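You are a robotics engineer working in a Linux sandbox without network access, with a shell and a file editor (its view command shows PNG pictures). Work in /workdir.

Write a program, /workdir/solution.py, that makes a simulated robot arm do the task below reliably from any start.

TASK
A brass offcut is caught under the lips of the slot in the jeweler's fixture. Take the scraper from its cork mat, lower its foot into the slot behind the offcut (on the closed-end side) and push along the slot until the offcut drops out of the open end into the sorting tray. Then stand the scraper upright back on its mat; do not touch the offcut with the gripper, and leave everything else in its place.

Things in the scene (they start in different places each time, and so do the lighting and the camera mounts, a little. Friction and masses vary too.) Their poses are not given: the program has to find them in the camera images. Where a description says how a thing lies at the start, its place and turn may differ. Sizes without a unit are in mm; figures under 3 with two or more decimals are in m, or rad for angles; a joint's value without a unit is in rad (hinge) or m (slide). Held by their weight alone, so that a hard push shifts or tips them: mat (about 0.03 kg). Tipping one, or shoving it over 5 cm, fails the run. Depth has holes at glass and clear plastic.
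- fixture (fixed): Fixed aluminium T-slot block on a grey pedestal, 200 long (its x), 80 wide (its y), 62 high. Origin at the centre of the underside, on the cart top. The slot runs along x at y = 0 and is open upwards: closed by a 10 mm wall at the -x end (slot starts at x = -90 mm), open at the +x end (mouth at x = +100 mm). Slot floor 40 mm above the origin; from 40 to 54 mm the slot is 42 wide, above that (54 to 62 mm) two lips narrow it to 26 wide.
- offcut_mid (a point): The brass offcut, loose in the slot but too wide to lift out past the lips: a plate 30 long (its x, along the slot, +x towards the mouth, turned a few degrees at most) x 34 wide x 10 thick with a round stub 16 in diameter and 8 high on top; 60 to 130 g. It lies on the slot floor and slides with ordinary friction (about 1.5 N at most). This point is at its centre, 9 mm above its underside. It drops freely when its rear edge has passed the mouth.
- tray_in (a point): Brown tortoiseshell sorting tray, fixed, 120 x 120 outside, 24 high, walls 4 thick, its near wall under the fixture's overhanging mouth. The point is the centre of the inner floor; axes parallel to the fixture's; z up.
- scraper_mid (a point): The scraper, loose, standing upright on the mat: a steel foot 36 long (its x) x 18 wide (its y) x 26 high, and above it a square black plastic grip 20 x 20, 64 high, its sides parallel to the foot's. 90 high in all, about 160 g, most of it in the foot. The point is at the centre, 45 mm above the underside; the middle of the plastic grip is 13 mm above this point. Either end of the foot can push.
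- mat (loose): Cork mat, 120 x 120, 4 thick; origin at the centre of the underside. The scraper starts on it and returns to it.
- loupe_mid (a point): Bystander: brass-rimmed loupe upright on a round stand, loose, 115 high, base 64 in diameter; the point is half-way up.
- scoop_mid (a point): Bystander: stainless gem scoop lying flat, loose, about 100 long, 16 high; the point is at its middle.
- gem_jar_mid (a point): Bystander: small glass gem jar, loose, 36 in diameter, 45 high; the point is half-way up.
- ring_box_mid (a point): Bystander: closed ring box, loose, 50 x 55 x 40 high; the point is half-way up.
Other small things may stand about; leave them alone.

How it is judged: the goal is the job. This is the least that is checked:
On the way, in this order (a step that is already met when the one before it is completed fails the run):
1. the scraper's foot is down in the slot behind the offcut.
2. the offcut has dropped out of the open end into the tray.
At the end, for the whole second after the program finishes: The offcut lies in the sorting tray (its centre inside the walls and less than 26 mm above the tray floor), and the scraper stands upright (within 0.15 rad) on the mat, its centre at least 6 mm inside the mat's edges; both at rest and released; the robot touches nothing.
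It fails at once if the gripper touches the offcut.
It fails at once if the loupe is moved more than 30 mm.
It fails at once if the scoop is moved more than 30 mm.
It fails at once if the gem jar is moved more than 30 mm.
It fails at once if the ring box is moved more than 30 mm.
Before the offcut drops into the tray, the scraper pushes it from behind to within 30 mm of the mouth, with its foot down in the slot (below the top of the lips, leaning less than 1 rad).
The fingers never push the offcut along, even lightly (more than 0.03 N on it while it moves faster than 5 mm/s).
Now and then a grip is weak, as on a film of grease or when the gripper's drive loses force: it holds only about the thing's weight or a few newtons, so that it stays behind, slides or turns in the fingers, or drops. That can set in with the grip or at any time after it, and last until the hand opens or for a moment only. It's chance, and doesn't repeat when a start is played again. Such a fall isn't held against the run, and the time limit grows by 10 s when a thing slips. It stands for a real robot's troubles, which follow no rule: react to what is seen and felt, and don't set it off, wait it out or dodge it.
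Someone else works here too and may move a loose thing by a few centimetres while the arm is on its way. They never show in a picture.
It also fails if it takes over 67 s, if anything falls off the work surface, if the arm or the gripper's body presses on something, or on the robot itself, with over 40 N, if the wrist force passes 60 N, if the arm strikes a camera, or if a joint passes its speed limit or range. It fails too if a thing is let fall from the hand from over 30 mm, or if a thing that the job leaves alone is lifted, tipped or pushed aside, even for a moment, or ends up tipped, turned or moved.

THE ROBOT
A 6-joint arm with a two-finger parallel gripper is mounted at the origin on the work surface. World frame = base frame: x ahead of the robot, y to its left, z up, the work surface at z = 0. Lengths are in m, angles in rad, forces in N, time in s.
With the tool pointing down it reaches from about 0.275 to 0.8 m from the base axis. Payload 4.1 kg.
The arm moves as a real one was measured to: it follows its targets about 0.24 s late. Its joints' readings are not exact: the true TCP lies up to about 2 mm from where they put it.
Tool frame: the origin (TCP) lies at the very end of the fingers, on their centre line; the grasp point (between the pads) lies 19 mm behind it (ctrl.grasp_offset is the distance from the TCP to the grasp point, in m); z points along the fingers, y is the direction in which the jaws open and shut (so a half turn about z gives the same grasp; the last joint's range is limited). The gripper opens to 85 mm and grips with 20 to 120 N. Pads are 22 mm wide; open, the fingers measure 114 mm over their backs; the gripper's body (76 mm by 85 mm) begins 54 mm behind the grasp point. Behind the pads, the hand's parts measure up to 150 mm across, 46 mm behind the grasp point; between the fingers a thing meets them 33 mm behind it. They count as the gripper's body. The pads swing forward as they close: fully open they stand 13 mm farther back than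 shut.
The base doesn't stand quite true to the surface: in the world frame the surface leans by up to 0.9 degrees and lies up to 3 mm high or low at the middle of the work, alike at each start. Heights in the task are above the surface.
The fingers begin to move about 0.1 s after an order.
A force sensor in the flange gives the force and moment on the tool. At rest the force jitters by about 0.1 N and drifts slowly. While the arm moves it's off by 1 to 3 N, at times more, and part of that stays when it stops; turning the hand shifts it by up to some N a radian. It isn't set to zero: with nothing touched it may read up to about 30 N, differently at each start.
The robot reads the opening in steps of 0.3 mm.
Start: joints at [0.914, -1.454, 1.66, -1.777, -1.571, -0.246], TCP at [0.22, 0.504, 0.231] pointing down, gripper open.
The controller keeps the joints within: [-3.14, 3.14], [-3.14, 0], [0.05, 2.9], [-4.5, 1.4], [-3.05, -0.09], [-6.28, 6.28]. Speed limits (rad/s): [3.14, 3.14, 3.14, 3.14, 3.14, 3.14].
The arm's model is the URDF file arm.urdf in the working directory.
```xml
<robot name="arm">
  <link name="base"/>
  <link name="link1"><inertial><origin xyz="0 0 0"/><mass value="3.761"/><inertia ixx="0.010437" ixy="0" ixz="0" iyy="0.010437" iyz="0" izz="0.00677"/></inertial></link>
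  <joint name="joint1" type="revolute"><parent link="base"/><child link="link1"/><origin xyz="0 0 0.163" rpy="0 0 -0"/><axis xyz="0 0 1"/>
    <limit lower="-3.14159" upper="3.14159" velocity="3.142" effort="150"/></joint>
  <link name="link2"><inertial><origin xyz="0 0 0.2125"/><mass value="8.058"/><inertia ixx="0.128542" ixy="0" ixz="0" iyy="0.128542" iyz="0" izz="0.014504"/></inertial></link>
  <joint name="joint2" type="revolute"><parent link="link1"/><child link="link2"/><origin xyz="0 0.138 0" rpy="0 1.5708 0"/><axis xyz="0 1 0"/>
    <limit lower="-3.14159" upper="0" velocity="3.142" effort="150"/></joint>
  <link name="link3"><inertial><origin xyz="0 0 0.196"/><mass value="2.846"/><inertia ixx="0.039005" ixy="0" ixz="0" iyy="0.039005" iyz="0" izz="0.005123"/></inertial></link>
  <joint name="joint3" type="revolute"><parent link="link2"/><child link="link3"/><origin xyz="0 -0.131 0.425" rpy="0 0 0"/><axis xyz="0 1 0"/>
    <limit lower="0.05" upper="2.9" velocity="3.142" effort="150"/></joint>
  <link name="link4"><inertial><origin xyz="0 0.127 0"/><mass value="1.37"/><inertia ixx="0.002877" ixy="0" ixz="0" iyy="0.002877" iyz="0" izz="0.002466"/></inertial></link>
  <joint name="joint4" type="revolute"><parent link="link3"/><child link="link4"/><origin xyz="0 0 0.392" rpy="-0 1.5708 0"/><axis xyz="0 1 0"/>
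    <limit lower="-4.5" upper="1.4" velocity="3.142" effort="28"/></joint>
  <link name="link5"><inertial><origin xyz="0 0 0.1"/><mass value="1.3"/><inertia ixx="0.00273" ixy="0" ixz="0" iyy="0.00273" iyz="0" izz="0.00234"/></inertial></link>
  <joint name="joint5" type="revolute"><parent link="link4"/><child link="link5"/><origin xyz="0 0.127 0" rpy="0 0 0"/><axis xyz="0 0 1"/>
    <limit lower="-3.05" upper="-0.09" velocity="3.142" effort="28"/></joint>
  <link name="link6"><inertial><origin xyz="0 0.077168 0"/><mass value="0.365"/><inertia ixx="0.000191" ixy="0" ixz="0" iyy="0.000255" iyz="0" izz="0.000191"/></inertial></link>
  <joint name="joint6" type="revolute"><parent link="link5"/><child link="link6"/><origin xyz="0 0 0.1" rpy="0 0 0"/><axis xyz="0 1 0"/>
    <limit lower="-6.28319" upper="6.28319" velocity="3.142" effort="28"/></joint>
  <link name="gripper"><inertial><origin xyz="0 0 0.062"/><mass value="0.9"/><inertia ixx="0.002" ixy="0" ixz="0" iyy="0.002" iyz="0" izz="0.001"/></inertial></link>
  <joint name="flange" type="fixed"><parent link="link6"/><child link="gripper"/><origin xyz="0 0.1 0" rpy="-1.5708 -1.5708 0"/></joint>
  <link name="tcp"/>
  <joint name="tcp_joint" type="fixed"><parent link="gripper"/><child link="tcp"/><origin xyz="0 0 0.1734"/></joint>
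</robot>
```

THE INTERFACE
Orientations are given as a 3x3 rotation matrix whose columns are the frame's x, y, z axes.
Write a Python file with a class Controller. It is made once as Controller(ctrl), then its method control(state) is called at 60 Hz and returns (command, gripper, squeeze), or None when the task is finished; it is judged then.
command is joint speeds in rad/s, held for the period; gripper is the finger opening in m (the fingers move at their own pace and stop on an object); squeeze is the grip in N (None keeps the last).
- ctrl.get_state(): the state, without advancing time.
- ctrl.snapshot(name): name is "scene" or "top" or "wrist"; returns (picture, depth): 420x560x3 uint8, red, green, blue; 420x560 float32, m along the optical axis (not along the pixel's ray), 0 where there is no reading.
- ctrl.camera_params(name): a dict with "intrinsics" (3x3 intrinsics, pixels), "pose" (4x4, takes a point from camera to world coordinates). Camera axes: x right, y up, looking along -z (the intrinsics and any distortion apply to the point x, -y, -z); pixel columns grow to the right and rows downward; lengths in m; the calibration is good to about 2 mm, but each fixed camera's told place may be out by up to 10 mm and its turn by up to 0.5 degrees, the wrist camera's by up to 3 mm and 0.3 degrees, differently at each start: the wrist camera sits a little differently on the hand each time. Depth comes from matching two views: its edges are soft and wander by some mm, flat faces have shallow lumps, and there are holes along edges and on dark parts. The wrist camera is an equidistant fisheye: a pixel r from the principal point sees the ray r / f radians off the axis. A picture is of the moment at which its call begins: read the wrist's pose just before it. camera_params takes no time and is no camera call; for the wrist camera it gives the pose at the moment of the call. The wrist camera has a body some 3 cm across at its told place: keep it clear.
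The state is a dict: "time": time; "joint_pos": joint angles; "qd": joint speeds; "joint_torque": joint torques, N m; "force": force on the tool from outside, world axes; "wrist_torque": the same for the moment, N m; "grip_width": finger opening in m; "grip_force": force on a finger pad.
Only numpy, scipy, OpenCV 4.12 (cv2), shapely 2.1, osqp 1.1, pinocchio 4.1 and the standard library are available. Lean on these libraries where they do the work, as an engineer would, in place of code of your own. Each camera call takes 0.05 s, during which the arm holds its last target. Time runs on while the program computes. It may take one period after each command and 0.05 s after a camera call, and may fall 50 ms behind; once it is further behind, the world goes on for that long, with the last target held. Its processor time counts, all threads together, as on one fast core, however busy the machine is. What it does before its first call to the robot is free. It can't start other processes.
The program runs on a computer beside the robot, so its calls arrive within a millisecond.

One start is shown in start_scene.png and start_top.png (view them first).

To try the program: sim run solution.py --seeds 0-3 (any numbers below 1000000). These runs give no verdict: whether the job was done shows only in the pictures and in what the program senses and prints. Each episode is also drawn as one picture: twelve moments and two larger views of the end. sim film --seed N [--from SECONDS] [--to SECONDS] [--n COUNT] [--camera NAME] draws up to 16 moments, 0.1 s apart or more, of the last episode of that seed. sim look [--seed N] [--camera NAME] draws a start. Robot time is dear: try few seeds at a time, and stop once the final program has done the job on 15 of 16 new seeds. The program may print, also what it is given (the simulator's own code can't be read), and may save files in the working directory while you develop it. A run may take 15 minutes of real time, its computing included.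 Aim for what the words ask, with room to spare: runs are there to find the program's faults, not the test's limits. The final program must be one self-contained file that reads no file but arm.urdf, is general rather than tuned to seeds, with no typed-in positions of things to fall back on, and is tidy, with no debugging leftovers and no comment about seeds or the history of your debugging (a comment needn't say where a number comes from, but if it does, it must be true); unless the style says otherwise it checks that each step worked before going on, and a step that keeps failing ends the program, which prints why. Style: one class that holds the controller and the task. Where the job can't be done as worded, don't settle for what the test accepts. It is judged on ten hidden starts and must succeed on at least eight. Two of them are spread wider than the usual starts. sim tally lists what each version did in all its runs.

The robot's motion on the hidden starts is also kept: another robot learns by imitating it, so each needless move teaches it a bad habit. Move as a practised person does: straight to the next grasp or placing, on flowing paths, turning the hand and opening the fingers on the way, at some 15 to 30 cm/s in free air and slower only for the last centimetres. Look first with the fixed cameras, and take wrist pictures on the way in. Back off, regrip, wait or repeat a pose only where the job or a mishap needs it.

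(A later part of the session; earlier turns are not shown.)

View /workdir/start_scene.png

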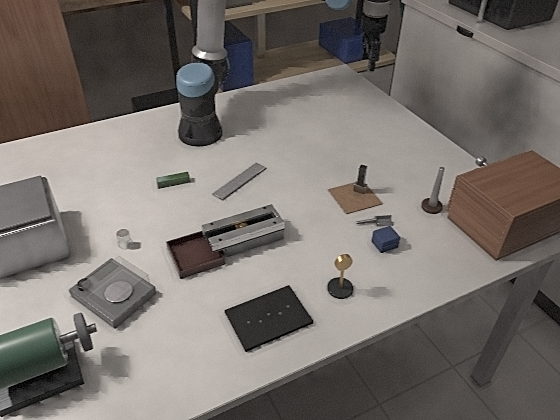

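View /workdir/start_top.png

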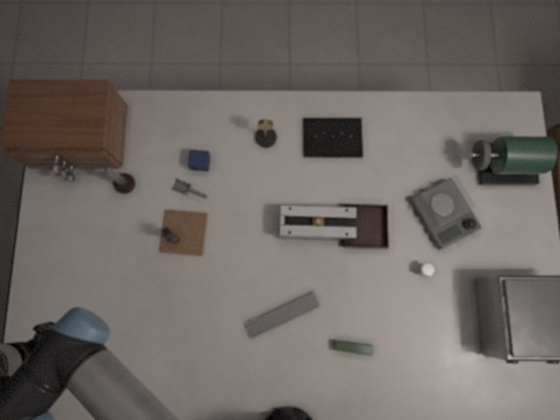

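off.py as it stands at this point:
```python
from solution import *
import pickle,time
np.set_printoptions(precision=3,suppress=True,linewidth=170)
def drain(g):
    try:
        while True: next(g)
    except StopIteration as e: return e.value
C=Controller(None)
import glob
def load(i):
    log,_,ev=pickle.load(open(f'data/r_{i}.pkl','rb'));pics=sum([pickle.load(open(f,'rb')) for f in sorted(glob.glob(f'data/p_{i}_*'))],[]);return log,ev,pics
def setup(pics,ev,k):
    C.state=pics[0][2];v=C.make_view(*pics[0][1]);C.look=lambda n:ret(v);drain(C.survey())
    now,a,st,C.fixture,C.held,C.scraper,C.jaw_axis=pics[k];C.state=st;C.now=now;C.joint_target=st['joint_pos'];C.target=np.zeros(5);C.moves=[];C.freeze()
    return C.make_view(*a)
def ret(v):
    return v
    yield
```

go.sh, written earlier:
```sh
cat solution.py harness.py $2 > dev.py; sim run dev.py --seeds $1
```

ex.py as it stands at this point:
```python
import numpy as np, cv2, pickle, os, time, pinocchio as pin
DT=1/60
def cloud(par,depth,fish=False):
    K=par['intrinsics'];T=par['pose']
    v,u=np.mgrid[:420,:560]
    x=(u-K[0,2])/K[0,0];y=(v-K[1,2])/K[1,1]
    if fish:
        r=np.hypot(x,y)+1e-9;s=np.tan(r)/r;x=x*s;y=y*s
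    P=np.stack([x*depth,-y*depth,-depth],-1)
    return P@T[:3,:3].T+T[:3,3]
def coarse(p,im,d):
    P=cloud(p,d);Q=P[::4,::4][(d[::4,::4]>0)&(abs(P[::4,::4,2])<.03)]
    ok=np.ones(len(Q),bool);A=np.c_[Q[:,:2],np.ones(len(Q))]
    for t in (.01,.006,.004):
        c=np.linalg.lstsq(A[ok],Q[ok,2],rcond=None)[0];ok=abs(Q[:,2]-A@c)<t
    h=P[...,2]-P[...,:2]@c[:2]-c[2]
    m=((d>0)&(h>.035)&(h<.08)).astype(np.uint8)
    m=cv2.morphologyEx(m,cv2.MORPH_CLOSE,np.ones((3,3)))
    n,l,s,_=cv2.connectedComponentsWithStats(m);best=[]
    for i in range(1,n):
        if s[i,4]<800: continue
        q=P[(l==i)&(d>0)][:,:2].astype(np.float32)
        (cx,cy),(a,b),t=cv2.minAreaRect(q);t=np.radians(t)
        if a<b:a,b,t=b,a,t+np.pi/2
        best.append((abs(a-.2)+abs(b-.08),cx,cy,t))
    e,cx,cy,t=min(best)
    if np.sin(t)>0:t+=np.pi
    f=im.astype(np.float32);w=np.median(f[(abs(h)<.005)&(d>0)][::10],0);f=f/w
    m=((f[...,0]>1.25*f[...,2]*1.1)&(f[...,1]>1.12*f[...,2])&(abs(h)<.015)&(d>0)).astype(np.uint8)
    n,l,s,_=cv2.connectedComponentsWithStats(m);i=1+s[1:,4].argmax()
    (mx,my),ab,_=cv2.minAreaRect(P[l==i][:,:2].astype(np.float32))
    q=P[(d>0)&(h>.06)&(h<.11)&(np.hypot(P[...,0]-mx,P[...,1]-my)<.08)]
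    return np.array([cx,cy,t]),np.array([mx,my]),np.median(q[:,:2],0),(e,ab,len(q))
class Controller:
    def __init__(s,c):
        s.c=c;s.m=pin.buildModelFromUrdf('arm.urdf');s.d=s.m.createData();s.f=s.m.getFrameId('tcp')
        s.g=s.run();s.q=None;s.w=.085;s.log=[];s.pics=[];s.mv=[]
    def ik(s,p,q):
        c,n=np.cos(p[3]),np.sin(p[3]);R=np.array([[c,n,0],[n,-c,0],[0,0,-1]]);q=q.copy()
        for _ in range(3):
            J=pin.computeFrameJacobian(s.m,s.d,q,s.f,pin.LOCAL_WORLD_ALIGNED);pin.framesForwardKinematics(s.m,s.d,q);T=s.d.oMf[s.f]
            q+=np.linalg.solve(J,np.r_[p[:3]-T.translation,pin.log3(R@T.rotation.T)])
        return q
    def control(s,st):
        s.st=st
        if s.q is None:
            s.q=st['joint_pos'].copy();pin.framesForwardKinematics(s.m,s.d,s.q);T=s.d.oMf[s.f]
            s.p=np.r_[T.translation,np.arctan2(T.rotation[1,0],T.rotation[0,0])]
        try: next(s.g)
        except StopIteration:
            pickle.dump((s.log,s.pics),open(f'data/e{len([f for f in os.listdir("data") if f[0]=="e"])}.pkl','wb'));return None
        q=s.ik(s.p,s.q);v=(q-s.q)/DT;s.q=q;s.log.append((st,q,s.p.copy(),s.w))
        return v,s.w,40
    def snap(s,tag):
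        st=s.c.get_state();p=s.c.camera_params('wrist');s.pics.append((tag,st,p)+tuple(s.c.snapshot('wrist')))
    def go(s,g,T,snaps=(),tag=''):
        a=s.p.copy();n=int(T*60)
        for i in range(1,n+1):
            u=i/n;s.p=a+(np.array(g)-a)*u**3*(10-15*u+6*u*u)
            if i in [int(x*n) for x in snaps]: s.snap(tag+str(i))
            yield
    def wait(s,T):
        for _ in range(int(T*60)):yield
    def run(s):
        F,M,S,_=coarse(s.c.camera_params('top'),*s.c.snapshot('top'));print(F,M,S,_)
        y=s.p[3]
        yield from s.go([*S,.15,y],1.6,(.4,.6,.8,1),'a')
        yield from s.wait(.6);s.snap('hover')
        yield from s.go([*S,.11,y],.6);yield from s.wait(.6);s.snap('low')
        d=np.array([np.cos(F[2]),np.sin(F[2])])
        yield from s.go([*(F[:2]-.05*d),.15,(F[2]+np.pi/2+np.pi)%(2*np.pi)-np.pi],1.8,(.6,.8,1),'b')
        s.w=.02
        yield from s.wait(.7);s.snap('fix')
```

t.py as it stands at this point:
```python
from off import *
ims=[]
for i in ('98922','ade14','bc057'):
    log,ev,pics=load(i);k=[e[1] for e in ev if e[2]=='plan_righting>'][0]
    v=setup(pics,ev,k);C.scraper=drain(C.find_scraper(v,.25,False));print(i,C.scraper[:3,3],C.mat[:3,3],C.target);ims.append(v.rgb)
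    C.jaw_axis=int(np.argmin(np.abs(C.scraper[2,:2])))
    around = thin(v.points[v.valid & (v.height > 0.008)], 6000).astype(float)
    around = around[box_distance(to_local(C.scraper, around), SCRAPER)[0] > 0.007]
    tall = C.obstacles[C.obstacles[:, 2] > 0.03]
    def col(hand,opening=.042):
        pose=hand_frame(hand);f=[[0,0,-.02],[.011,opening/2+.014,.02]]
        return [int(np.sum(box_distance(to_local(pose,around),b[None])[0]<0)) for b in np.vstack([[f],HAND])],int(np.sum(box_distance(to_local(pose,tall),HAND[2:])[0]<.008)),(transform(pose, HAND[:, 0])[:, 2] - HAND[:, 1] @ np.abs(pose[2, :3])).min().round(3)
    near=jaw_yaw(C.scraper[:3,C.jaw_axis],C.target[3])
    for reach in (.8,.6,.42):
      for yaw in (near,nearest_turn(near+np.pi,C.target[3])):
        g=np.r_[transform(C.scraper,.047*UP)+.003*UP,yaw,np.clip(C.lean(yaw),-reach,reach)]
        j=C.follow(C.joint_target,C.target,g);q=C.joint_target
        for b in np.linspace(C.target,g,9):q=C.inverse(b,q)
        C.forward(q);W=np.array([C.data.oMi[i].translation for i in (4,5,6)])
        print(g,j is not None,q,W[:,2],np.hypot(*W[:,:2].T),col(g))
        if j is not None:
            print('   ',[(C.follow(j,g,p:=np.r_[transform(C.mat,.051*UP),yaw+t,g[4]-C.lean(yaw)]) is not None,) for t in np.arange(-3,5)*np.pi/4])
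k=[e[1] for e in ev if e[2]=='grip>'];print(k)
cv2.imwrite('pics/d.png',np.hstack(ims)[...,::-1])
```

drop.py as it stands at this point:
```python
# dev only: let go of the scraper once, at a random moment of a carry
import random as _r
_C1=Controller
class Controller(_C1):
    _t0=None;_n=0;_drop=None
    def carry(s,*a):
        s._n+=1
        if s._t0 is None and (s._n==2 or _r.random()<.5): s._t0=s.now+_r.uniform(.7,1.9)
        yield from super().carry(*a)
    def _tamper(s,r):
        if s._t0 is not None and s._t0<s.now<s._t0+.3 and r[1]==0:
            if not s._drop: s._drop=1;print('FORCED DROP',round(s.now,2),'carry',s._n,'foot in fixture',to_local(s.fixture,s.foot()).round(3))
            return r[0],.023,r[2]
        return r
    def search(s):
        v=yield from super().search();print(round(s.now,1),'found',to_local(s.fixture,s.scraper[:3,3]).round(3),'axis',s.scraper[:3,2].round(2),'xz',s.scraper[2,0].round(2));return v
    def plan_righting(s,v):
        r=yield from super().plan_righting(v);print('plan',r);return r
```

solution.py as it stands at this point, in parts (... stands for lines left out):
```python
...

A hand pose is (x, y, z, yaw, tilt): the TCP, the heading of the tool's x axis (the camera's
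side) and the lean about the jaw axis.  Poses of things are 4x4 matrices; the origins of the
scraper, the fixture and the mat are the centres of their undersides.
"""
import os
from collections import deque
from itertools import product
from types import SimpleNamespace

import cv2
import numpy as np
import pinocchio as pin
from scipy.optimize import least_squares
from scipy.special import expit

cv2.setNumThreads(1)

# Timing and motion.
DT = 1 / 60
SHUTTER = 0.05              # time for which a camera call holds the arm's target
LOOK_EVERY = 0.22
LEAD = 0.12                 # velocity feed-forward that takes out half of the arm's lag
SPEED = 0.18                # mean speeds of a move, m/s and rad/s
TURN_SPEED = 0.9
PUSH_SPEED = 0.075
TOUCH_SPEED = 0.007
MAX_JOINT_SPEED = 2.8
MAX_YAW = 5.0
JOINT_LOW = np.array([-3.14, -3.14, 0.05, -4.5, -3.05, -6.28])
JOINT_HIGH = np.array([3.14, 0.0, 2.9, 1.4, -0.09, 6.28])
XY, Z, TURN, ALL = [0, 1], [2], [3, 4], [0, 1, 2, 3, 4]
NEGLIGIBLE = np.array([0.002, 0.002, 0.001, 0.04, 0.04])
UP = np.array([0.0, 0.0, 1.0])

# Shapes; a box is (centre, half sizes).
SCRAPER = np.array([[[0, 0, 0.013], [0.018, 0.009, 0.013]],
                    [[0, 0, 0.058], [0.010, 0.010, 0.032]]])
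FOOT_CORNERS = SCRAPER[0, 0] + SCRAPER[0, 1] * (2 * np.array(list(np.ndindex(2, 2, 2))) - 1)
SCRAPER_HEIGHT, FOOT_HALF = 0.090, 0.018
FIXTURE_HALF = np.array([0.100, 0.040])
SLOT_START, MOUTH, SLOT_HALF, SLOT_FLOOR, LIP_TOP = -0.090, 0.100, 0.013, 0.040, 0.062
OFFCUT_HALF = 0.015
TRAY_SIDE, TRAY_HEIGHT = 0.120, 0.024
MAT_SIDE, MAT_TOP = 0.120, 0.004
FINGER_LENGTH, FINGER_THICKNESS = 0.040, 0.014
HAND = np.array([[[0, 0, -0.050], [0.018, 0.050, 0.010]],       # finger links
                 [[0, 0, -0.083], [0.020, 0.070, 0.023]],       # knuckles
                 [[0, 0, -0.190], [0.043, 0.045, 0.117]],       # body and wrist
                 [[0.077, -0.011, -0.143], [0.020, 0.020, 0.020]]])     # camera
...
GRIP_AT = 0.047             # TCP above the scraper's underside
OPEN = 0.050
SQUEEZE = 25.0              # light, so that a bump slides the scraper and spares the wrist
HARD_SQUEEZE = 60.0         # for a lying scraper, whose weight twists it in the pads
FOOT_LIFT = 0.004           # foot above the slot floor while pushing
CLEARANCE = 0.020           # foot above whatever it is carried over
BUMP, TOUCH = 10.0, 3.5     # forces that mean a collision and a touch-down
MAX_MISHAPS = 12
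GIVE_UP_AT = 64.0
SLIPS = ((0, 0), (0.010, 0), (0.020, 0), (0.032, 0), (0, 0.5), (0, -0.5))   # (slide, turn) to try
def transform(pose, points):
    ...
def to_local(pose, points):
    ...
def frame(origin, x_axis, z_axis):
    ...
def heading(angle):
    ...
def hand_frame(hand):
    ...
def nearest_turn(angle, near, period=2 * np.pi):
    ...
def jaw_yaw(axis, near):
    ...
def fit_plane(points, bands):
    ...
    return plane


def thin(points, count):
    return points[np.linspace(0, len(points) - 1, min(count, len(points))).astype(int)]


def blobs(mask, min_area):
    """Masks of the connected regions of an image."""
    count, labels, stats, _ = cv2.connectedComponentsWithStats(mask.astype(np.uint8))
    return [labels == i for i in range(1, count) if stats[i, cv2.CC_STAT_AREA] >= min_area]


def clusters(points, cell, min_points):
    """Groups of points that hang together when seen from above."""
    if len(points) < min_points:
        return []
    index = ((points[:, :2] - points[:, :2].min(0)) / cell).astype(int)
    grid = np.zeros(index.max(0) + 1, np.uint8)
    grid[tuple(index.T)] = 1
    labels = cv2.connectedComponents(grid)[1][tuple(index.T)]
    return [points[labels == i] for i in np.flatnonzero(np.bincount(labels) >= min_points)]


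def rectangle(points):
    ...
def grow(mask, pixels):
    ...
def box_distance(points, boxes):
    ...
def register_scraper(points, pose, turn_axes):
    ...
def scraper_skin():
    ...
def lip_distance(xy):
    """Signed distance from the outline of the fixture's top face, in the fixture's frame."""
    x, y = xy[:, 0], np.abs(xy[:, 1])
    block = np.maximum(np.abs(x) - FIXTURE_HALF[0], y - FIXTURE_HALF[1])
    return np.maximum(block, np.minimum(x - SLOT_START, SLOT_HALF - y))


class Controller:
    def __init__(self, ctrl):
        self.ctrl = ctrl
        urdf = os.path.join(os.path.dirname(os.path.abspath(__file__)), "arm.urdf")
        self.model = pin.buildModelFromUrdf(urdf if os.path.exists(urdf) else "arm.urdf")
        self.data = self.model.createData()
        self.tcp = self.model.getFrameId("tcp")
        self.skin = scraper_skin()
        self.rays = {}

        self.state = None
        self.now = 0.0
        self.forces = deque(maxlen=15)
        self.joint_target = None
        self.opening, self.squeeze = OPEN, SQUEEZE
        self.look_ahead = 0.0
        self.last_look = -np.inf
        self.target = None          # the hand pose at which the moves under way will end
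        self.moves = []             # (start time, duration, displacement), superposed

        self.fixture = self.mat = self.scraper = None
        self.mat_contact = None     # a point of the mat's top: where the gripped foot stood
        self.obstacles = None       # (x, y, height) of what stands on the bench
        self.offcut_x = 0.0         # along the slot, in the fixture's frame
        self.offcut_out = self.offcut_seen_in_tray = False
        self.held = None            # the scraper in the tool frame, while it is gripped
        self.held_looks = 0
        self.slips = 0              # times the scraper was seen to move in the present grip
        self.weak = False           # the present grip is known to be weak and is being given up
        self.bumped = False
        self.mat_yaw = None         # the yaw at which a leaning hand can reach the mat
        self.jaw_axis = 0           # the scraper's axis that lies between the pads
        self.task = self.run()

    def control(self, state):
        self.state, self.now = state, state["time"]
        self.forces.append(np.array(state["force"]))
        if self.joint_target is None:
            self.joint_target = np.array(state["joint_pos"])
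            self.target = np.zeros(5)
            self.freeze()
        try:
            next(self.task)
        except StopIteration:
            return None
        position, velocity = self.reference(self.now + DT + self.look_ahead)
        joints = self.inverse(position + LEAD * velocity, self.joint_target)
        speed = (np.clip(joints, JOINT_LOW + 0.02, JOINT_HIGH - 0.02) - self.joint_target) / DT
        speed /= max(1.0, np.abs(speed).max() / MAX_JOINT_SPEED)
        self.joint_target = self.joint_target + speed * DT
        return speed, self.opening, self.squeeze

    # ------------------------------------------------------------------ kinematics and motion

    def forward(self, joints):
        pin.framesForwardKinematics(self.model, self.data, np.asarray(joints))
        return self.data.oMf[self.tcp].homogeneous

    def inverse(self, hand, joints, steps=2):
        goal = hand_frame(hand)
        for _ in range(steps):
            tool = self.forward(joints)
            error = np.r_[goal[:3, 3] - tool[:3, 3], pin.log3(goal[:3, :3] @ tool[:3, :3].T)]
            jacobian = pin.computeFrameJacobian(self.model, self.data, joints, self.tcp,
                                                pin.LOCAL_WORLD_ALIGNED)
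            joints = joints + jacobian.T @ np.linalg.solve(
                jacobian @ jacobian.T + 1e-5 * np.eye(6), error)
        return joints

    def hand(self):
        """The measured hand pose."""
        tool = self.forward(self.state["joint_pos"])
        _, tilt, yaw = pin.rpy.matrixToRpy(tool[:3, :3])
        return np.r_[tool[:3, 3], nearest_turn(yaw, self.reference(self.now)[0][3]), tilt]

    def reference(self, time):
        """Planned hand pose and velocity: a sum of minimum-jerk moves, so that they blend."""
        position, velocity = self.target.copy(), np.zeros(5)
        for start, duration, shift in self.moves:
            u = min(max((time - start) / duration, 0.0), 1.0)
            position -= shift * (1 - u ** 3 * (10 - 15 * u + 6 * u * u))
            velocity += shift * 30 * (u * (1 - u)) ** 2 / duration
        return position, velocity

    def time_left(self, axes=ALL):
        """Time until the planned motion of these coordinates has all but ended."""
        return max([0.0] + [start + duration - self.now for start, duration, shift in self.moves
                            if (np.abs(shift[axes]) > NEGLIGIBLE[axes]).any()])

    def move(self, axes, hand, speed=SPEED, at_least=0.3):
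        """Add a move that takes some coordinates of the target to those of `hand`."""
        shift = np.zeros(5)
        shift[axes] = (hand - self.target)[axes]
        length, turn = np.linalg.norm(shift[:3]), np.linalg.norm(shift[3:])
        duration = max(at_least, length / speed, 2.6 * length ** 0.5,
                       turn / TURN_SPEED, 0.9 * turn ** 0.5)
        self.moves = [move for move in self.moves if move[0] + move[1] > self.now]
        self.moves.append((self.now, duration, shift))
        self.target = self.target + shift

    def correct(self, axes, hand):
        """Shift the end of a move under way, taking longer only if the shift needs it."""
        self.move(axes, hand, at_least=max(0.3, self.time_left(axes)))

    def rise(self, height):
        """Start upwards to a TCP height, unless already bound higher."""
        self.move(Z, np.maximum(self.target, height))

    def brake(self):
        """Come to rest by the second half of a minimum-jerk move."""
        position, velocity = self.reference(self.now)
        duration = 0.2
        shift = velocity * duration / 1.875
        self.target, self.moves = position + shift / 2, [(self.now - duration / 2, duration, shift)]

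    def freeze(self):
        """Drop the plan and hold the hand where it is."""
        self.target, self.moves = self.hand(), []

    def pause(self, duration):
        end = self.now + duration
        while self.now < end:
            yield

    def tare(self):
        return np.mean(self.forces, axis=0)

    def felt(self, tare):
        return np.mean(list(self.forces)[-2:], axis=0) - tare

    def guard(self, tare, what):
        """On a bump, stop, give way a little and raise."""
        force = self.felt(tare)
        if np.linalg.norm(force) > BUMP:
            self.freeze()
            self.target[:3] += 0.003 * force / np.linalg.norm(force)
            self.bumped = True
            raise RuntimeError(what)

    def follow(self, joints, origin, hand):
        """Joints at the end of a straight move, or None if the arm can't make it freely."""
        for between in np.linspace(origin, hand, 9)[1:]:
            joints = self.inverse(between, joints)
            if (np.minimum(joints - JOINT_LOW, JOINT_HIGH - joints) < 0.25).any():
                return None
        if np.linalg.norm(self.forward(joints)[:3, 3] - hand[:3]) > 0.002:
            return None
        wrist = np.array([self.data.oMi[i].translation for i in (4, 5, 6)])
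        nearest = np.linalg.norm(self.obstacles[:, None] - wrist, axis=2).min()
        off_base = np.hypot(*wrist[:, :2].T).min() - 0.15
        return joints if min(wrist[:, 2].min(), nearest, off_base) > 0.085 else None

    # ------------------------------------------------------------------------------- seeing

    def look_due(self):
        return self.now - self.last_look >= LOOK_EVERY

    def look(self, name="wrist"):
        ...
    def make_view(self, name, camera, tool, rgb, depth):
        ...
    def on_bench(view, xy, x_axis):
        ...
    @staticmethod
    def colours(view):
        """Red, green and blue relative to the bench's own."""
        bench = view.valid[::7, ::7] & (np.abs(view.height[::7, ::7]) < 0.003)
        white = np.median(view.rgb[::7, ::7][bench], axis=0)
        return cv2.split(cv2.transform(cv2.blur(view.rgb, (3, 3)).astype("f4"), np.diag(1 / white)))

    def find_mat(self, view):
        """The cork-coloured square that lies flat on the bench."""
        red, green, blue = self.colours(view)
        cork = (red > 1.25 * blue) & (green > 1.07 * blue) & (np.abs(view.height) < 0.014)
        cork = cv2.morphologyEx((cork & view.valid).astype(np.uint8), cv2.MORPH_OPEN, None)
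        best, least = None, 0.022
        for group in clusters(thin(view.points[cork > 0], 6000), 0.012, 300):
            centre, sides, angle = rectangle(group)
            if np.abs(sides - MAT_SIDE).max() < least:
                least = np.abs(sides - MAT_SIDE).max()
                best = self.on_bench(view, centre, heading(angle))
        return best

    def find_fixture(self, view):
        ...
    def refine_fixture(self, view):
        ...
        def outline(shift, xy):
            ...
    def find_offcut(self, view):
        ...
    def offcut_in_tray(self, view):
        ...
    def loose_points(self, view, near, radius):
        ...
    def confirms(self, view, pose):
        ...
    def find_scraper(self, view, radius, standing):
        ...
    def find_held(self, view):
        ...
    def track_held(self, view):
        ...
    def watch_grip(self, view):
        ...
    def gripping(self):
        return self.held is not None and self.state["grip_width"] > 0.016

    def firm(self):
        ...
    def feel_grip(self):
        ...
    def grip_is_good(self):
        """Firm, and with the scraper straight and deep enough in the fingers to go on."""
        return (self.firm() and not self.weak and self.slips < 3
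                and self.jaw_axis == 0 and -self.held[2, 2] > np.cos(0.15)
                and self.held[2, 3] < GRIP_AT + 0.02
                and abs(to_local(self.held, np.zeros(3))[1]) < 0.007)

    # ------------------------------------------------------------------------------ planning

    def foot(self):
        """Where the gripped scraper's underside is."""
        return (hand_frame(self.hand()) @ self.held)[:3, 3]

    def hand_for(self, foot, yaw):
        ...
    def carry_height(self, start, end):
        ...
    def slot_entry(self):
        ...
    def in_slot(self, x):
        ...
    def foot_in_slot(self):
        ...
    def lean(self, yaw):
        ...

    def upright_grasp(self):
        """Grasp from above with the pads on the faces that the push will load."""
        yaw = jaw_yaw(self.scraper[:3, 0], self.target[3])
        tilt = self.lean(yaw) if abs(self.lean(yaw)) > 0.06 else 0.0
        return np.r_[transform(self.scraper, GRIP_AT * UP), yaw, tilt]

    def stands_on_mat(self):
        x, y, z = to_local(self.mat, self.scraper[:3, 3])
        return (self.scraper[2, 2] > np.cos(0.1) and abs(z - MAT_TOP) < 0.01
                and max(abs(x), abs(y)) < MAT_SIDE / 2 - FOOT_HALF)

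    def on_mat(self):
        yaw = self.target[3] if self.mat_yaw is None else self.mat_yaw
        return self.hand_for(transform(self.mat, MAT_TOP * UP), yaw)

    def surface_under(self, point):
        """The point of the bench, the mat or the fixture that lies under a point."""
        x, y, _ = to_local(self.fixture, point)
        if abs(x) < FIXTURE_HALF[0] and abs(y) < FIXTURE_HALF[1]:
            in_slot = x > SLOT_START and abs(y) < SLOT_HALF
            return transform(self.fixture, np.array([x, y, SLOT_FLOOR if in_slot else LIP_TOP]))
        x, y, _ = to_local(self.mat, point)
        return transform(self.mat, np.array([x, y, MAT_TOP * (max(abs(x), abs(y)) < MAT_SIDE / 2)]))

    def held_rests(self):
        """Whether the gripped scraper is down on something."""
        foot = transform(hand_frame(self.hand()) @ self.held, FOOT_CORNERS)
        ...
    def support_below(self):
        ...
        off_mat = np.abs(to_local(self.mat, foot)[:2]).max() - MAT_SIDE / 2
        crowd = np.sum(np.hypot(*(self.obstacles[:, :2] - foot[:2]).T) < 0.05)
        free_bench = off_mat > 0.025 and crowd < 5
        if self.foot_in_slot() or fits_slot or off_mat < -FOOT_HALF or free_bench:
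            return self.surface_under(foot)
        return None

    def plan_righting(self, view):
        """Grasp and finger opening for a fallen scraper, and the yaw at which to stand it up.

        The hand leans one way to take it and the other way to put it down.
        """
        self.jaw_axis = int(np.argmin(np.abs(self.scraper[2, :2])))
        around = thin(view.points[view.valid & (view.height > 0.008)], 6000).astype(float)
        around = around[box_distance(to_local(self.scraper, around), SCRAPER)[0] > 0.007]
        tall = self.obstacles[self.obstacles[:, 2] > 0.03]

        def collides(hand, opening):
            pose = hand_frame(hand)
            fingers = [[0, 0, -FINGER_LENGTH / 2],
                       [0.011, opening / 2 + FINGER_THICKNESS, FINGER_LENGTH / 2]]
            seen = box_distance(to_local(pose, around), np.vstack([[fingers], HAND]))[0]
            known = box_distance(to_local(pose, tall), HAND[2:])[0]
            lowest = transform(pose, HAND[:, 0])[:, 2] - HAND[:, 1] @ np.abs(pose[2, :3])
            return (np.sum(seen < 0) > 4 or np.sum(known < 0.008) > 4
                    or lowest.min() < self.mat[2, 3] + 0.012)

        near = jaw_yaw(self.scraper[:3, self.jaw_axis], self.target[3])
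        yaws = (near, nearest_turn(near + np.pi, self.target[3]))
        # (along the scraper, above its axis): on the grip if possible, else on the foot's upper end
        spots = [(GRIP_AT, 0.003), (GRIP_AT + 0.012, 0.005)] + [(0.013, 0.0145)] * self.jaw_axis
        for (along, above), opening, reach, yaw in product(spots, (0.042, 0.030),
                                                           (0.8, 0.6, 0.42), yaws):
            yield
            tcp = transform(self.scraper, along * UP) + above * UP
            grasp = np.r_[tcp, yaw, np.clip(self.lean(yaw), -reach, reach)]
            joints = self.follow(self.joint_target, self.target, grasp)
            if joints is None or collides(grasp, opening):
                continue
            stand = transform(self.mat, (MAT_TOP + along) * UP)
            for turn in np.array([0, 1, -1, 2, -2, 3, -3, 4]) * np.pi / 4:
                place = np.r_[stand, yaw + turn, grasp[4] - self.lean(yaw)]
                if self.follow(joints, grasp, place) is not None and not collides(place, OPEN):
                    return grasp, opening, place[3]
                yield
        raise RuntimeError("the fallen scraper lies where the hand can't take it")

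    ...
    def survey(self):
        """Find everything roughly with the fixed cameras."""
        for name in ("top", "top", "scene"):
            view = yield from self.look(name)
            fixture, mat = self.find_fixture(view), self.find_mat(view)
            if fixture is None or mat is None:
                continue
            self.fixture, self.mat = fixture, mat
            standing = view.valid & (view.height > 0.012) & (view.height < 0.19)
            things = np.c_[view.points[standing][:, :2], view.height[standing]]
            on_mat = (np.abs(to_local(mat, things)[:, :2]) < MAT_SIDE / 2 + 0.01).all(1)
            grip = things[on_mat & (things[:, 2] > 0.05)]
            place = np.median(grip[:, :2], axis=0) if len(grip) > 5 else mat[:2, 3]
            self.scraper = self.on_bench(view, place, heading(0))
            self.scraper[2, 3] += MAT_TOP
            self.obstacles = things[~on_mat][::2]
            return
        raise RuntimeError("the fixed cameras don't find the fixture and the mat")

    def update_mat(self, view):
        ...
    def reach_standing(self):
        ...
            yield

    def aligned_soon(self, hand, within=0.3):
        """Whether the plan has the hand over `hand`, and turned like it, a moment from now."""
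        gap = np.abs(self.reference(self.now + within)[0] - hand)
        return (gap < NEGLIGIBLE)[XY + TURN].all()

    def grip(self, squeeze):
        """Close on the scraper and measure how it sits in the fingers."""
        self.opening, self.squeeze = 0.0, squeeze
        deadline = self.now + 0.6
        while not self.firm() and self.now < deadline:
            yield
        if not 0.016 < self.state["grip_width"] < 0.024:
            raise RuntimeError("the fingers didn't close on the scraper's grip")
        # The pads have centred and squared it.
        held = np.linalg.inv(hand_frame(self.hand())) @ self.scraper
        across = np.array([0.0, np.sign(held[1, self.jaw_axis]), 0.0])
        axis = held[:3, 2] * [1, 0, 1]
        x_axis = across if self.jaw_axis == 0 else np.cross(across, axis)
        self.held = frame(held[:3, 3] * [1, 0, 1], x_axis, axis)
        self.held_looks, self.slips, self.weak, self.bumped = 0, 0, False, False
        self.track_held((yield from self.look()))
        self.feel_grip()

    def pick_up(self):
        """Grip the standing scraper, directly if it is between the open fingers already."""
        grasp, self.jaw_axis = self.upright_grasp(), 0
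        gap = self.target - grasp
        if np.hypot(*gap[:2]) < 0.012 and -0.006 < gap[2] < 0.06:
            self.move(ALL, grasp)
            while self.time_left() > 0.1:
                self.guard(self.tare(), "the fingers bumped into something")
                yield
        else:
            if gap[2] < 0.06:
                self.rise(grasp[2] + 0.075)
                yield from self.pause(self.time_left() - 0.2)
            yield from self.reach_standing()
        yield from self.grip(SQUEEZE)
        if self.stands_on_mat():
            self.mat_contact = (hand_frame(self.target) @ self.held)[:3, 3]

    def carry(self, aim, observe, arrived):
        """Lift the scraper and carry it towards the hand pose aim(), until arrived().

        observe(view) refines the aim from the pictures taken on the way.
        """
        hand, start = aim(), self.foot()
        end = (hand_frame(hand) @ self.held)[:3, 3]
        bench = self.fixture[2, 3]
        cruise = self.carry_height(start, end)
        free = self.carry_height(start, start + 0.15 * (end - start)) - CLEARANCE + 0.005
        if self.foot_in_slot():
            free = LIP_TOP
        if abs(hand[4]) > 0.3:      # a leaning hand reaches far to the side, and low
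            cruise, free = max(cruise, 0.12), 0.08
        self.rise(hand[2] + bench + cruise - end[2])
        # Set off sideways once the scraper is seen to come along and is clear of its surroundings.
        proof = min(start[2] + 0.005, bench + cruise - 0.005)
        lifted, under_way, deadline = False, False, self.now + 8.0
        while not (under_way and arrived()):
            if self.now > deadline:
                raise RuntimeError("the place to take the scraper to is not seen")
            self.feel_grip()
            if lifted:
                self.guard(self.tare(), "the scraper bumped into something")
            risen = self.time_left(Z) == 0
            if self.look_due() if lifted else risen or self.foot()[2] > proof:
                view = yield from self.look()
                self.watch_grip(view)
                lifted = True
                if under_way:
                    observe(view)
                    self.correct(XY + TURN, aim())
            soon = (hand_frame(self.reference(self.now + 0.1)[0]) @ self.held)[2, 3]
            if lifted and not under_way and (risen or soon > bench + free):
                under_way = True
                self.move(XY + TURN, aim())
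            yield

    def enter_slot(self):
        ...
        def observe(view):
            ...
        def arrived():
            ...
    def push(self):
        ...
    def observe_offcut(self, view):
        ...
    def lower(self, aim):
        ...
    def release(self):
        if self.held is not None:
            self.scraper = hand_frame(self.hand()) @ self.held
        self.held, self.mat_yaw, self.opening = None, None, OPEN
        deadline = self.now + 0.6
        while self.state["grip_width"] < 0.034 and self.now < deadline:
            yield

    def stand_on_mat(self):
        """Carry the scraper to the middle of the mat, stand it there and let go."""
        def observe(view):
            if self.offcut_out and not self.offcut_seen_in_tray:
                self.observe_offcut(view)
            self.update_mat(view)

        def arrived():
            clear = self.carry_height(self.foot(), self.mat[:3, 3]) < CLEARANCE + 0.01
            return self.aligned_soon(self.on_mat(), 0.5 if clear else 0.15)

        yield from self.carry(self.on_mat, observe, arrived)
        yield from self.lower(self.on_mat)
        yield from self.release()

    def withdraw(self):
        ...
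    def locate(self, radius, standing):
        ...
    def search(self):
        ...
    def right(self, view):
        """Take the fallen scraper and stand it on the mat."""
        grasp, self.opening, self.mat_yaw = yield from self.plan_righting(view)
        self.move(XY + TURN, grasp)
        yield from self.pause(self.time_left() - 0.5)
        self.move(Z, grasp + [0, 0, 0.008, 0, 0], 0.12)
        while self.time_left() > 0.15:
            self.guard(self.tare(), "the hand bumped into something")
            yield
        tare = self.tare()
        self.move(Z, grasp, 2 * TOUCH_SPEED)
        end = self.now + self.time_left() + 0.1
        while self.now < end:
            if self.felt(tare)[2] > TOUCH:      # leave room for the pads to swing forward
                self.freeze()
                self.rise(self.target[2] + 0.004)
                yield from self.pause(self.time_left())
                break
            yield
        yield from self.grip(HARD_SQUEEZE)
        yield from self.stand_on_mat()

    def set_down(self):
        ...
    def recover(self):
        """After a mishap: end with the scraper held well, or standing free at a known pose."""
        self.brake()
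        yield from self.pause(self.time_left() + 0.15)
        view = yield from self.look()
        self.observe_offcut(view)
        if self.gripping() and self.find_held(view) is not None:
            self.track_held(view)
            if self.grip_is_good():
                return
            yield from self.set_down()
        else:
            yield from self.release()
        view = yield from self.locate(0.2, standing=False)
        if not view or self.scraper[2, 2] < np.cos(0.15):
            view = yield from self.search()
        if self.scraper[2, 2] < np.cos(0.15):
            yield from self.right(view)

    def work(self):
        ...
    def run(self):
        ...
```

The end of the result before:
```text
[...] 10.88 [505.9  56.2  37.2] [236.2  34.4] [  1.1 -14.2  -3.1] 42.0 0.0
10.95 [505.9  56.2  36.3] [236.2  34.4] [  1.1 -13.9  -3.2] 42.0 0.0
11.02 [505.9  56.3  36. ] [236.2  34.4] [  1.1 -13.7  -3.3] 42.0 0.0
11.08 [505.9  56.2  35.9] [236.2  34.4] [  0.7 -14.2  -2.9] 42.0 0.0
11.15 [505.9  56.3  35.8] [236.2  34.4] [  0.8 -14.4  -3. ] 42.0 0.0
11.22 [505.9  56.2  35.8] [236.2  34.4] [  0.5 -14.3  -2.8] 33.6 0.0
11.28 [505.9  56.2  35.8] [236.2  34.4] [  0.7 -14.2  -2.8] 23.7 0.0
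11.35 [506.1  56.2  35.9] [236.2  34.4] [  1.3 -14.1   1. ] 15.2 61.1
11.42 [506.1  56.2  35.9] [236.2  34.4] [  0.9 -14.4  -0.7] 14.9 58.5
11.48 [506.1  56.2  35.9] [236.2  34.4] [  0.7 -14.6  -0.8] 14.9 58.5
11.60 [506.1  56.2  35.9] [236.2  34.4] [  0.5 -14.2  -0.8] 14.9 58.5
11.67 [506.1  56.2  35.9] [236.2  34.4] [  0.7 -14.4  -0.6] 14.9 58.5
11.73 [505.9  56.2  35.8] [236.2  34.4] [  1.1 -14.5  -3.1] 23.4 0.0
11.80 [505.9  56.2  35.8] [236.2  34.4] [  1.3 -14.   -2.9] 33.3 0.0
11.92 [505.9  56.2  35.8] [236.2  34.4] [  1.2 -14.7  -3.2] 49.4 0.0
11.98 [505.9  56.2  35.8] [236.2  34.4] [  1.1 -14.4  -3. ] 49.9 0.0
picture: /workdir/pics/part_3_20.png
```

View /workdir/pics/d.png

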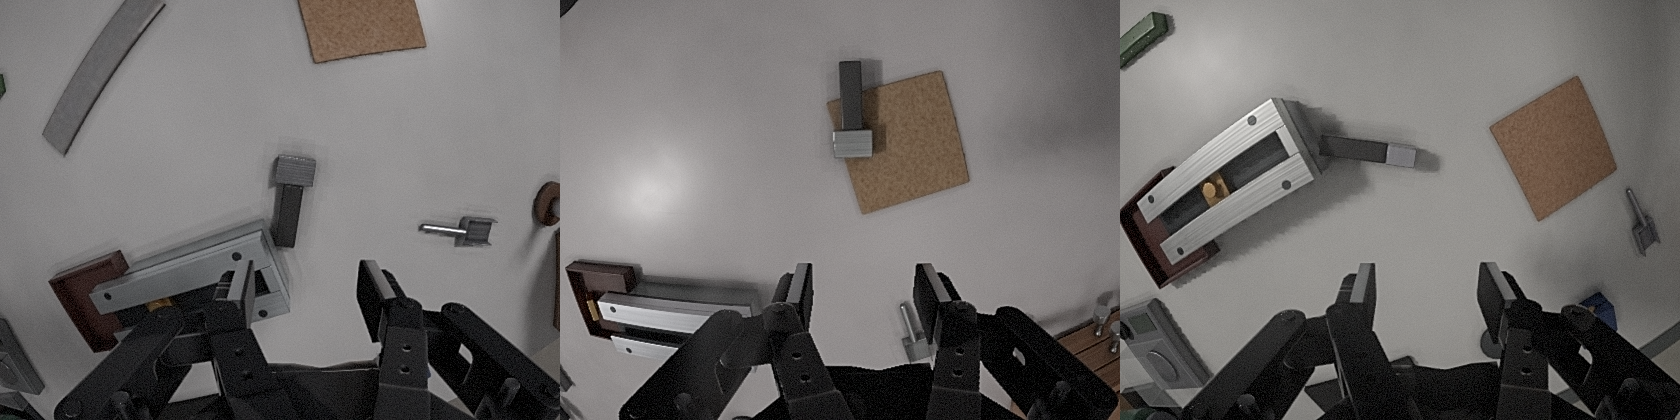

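```bash
cd /workdir; python3 - <<'E'
s=open('solution.py').read()
def rep(a,b,new):
    global s
    i=s.index(a);j=s.index(b,i) if b else len(s);s=s[:i]+new+s[j:]
def sub(a,b):
    global s
    assert s.count(a)==1,a
    s=s.replace(a,b)
sub("standing = view.valid & (view.height > 0.012) & (view.height < 0.19)","standing = view.valid & (view.height > 0.012) & ~self.arm_pixels(view)")
sub("    def find_mat(",'''    def arm_pixels(self, view):
        """Where the arm is in a fixed camera's picture, with its soft edges."""
        tool = self.forward(self.state["joint_pos"])
        joints = np.array([pose.translation for pose in self.data.oMi] + [tool[:3, 3]])
        spine = np.linspace(joints[:-1], joints[1:], 4).reshape(-1, 3)
        arm = view.valid & (view.height > 0.12)
        arm[arm] = cdist(view.points[arm], spine).min(1) < 0.17
        return grow(arm, 6)

    def find_mat(''')
sub("from scipy.special","from scipy.spatial.distance import cdist\nfrom scipy.special")
sub("np.linalg.norm(self.obstacles[:, None] - wrist, axis=2).min()","cdist(self.obstacles, wrist).min()")
sub("self.obstacles = things[~on_mat][::2]","in_reach = np.hypot(*things[:, :2].T) < 1.0\n            self.obstacles = things[in_reach & ~on_mat][::2]")
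rep("def blobs(","def clusters","")
sub('self.state["grip_width"] > 0.016','self.state["grip_width"] > 0.011')
sub("""        if not 0.016 < self.state["grip_width"] < 0.024:
            raise RuntimeError("the fingers didn't close on the scraper's grip")""","""        if not width - 0.008 < self.state["grip_width"] < width + 0.004:
            raise RuntimeError("the fingers didn't close properly on the scraper")""")
sub("def grip(self, squeeze):","def grip(self, width, squeeze):")
sub("self.grip(SQUEEZE)","self.grip(GRIP_SIDE, SQUEEZE)")
sub("SCRAPER_HEIGHT, FOOT_HALF = 0.090, 0.018","SCRAPER_HEIGHT, FOOT_HALF, GRIP_SIDE = 0.090, 0.018, 0.020")
sub("""        self.mat_yaw = None         # the yaw at which a leaning hand can reach the mat
""","""        self.mat_yaw = None         # the yaw at which a leaning hand can reach the mat
        self.lay_tilt = None        # the hand's tilt, if the scraper is to be laid down, not stood
""")
sub("self.held, self.mat_yaw, self.opening = None, None, OPEN","self.held = self.mat_yaw = self.lay_tilt = None\n        clear = self.state[\"grip_width\"] + 0.014\n        self.opening = max(OPEN, clear + 0.002)")
sub('while self.state["grip_width"] < 0.034 and','while self.state["grip_width"] < max(clear, 0.034) and')
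rep("    def on_mat(","    def surface_under",'''    def on_mat(self):
        """Hand pose that puts the gripped scraper down in the middle of the mat."""
        middle = transform(self.mat, MAT_TOP * UP)
        yaw = self.target[3] if self.mat_yaw is None else self.mat_yaw
        if self.lay_tilt is None:
            return self.hand_for(middle, yaw)
        hand = np.r_[middle, yaw, self.lay_tilt]
        hand[2] += middle[2] - transform(hand_frame(hand) @ self.held, FOOT_CORNERS)[:, 2].min()
        return hand

''')
rep("    def plan_righting","    # ----------------------------------------------------------------------",'''    def collides(self, hand, opening, seen):
        """Whether the hand would meet the bench, a seen point or a known tall thing."""
        pose = hand_frame(hand)
        fingers = [[0, 0, -FINGER_LENGTH / 2],
                   [0.011, opening / 2 + FINGER_THICKNESS, FINGER_LENGTH / 2]]
        tall = self.obstacles[self.obstacles[:, 2] > 0.03]
        lowest = transform(pose, HAND[:, 0])[:, 2] - HAND[:, 1] @ np.abs(pose[2, :3])
        return (lowest.min() < self.mat[2, 3] + 0.012
                or np.sum(box_distance(to_local(pose, seen), np.vstack([[fingers], HAND]))[0] < 0) > 4
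                or np.sum(box_distance(to_local(pose, tall), HAND[2:])[0] < 0.005) > 4)

    def plan_righting(self, view):
        """Choose how to take the fallen scraper and how to put it on the mat.

        The hand leans one way to take it and the other way to stand it up.  Without room for
        that, it is taken from above and laid on the mat first.  Returns the grasp and its width.
        """
        self.jaw_axis = int(np.argmin(np.abs(self.scraper[2, :2])))
        seen = thin(view.points[view.valid & (view.height > 0.008)], 6000).astype(float)
        seen = seen[box_distance(to_local(self.scraper, seen), SCRAPER)[0] > 0.007]
        near = jaw_yaw(self.scraper[:3, self.jaw_axis], self.target[3])
        yaws = (near, nearest_turn(near + np.pi, self.target[3]))
        # (place along the scraper, fingertips above its axis, width there)
        grip = [(GRIP_AT, -0.005, GRIP_SIDE), (GRIP_AT + 0.012, -0.003, GRIP_SIDE)]
        foot = [(0.013, -0.004, 2 * FOOT_HALF)] if self.jaw_axis == 0 else [
            (0.013, -0.002, FOOT_HALF), (0.013, 0.008, FOOT_HALF)]
        for (along, above, width), play, reach, yaw in chain(
                product(grip, (0.022, 0.012), (0.8, 0.6, 0.42), yaws),
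                product(grip + foot, (0.022, 0.012), (0.0, -0.35), yaws[:1])):
            yield
            lean = self.lean(yaw)
            tilt = np.sign(lean) * min(abs(lean), reach)
            tcp = transform(self.scraper, along * UP) + (above + 0.011 * abs(np.sin(tilt))) * UP
            grasp = np.r_[tcp, yaw, tilt]
            joints = self.follow(self.joint_target, self.target, grasp)
            if joints is None or self.collides(grasp, width + play, seen):
                continue
            if reach > 0:
                place = np.r_[transform(self.mat, (MAT_TOP + along) * UP), yaw, tilt - lean]
            else:
                place = np.r_[transform(self.mat, 0.015 * UP), yaw, tilt]
            for turn in np.array([0, 1, -1, 2, -2, 3, -3, 4]) * np.pi / 4:
                place[3] = yaw + turn
                if (self.follow(joints, grasp, place) is not None
                        and not self.collides(place, OPEN, seen)):
                    self.opening, self.mat_yaw = width + play, place[3]
                    self.lay_tilt = None if reach > 0 else tilt
                    return grasp, width
                yield
        raise RuntimeError("the fallen scraper lies where the hand can't take it")

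''')
sub("import product","import chain, product")
sub("grasp, self.opening, self.mat_yaw = yield","grasp, width = yield")
sub("self.grip(HARD_SQUEEZE)","self.grip(width, HARD_SQUEEZE)")
sub('"""Take the fallen scraper and stand it on the mat."""','"""Take the fallen scraper to the mat, standing it up if there is room to."""')
sub("""        if self.scraper[2, 2] < np.cos(0.15):
            yield from self.right(view)
""","""        for _ in range(3):
            if self.upright():
                return
            yield from self.right(view)
            if not self.upright():
                view = yield from self.search()
        raise RuntimeError("the scraper can't be stood up")
""")
sub("if not view or self.scraper[2, 2] < np.cos(0.15):","if not view or not self.upright():")
sub("""    def stands_on_mat(self):""","""    def upright(self):
        return self.scraper[2, 2] > np.cos(0.12)

    def stands_on_mat(self):""")
sub("return (self.scraper[2, 2] > np.cos(0.1) and abs(z","return (self.upright() and abs(z")
sub("        if abs(hand[4]) > 0.3:      # a leaning hand reaches far to the side, and low","        if self.mat_yaw is not None or abs(hand[4]) > 0.3:  # hand or scraper reach far sideways")
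s=s.replace("stand_on_mat","put_on_mat").replace("middle of the mat, stand it there and let go","middle of the mat, put it down and let go")
open('solution.py','w').write(s)
E
sed -i 's/stand_on_mat/put_on_mat/' harness.py
cat > t.py <<'E'
from off import *
for i in ('98922','ade14','bc057','e2797','d4883'):
    log,ev,pics=load(i);k=[e[1] for e in ev if e[2]=='plan_righting>'][0]
    v=setup(pics,ev,k);C.scraper=drain(C.find_scraper(v,.25,False));t=time.time()
    print(i,drain(C.plan_righting(v)),C.opening,C.mat_yaw,C.lay_tilt,time.time()-t,len(C.obstacles))
im=np.zeros((500,1000),np.uint8);o=C.obstacles;o=o[o[:,2].argsort()];im[np.clip(499-o[:,0]*500,0,499).astype(int),(500-o[:,1]*500).astype(int)]=np.clip(o[:,2]*1200+30,0,255)
cv2.imwrite('pics/d.png',cv2.applyColorMap(cv2.dilate(im,None),cv2.COLORMAP_TURBO))
E
python3 t.py
cat > topple.py <<'E'
# dev only: after the push, knock the scraper over in the slot
_C1=Controller
class Controller(_C1):
    _done=False
    def push(s):
        yield from super().push()
        if not s._done:
            s._done=True
            s.move(ALL,s.in_slot(.05));yield from s.pause(s.time_left()+.2)
            g=s.in_slot(-.05);g[2]+=.012
            yield from s.release();s.opening=.07;yield from s.pause(.3)
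            s.move(Z,g);yield from s.pause(.4);s.move(XY,g,.12);yield from s.pause(s.time_left()+.3)
            raise RuntimeError('TOPPLED')
    def search(s):
        v=yield from super().search();print(round(s.now,1),'found',to_local(s.fixture,s.scraper[:3,3]).round(3),'axis',s.scraper[:3,2].round(2),'xz',s.scraper[2,0].round(2));return v
    def plan_righting(s,v):
        r=yield from super().plan_righting(v);print('plan',r,s.opening,s.lay_tilt);return r
E
sed -i "s/print('plan',r)/print('plan',r,s.opening,s.lay_tilt)/" drop.py
bash go.sh 24-25 topple.py
```

View /workdir/pics/d.png

```text
98922 (array([ 0.522,  0.147,  0.011,  2.599, -0.   ]), 0.02) 0.041999999999999996 2.598813640312125 -0.0 0.10388946533203125 11781
ade14 (array([0.332, 0.315, 0.022, 2.909, 0.8  ]), 0.02) 0.041999999999999996 2.908686633540979 None 0.013257741928100586 11663
bc057 (array([0.487, 0.028, 0.016, 4.116, 0.   ]), 0.02) 0.041999999999999996 4.115567055336891 0.0 0.10836148262023926 12260
e2797 (array([0.535, 0.322, 0.025, 1.424, 0.8  ]), 0.02) 0.041999999999999996 1.4243370455914621 None 0.013532400131225586 11461
d4883 (array([ 0.549,  0.136,  0.019,  3.614, -0.8  ]), 0.02) 0.041999999999999996 2.8289532798570116 None 0.05957818031311035 12092
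seed 24: ran (16.58 s)
  peaks (forces smoothed over 0.04 s; joint_speed as a share of its limit): {'wrist_N': 18.94, 'joint_speed': 0.22}
  printed:
    9.5 s: TOPPLED.
    Done: the offcut is in the tray and the scraper stands on its mat.
    id 1e30d gap 0.067 cpu 0.031
seed 25: ran (19.47 s, 0.05 s of it while the program computed)
  peaks (forces smoothed over 0.04 s; joint_speed as a share of its limit): {'wrist_N': 23.26, 'joint_speed': 0.75}
  printed:
    10.1 s: TOPPLED.
    12.0 found [0.039 0.001 0.04 ] axis [0.01 0.01 1.  ] xz -0.01
    Done: the offcut is in the tray and the scraper stands on its mat.
    id 790e6 gap 0.067 cpu 0.027
seed 24 drawn, picture: /workdir/pics/film_52_24.png
seed 25 drawn, picture: /workdir/pics/film_52_25.png
2 run
```

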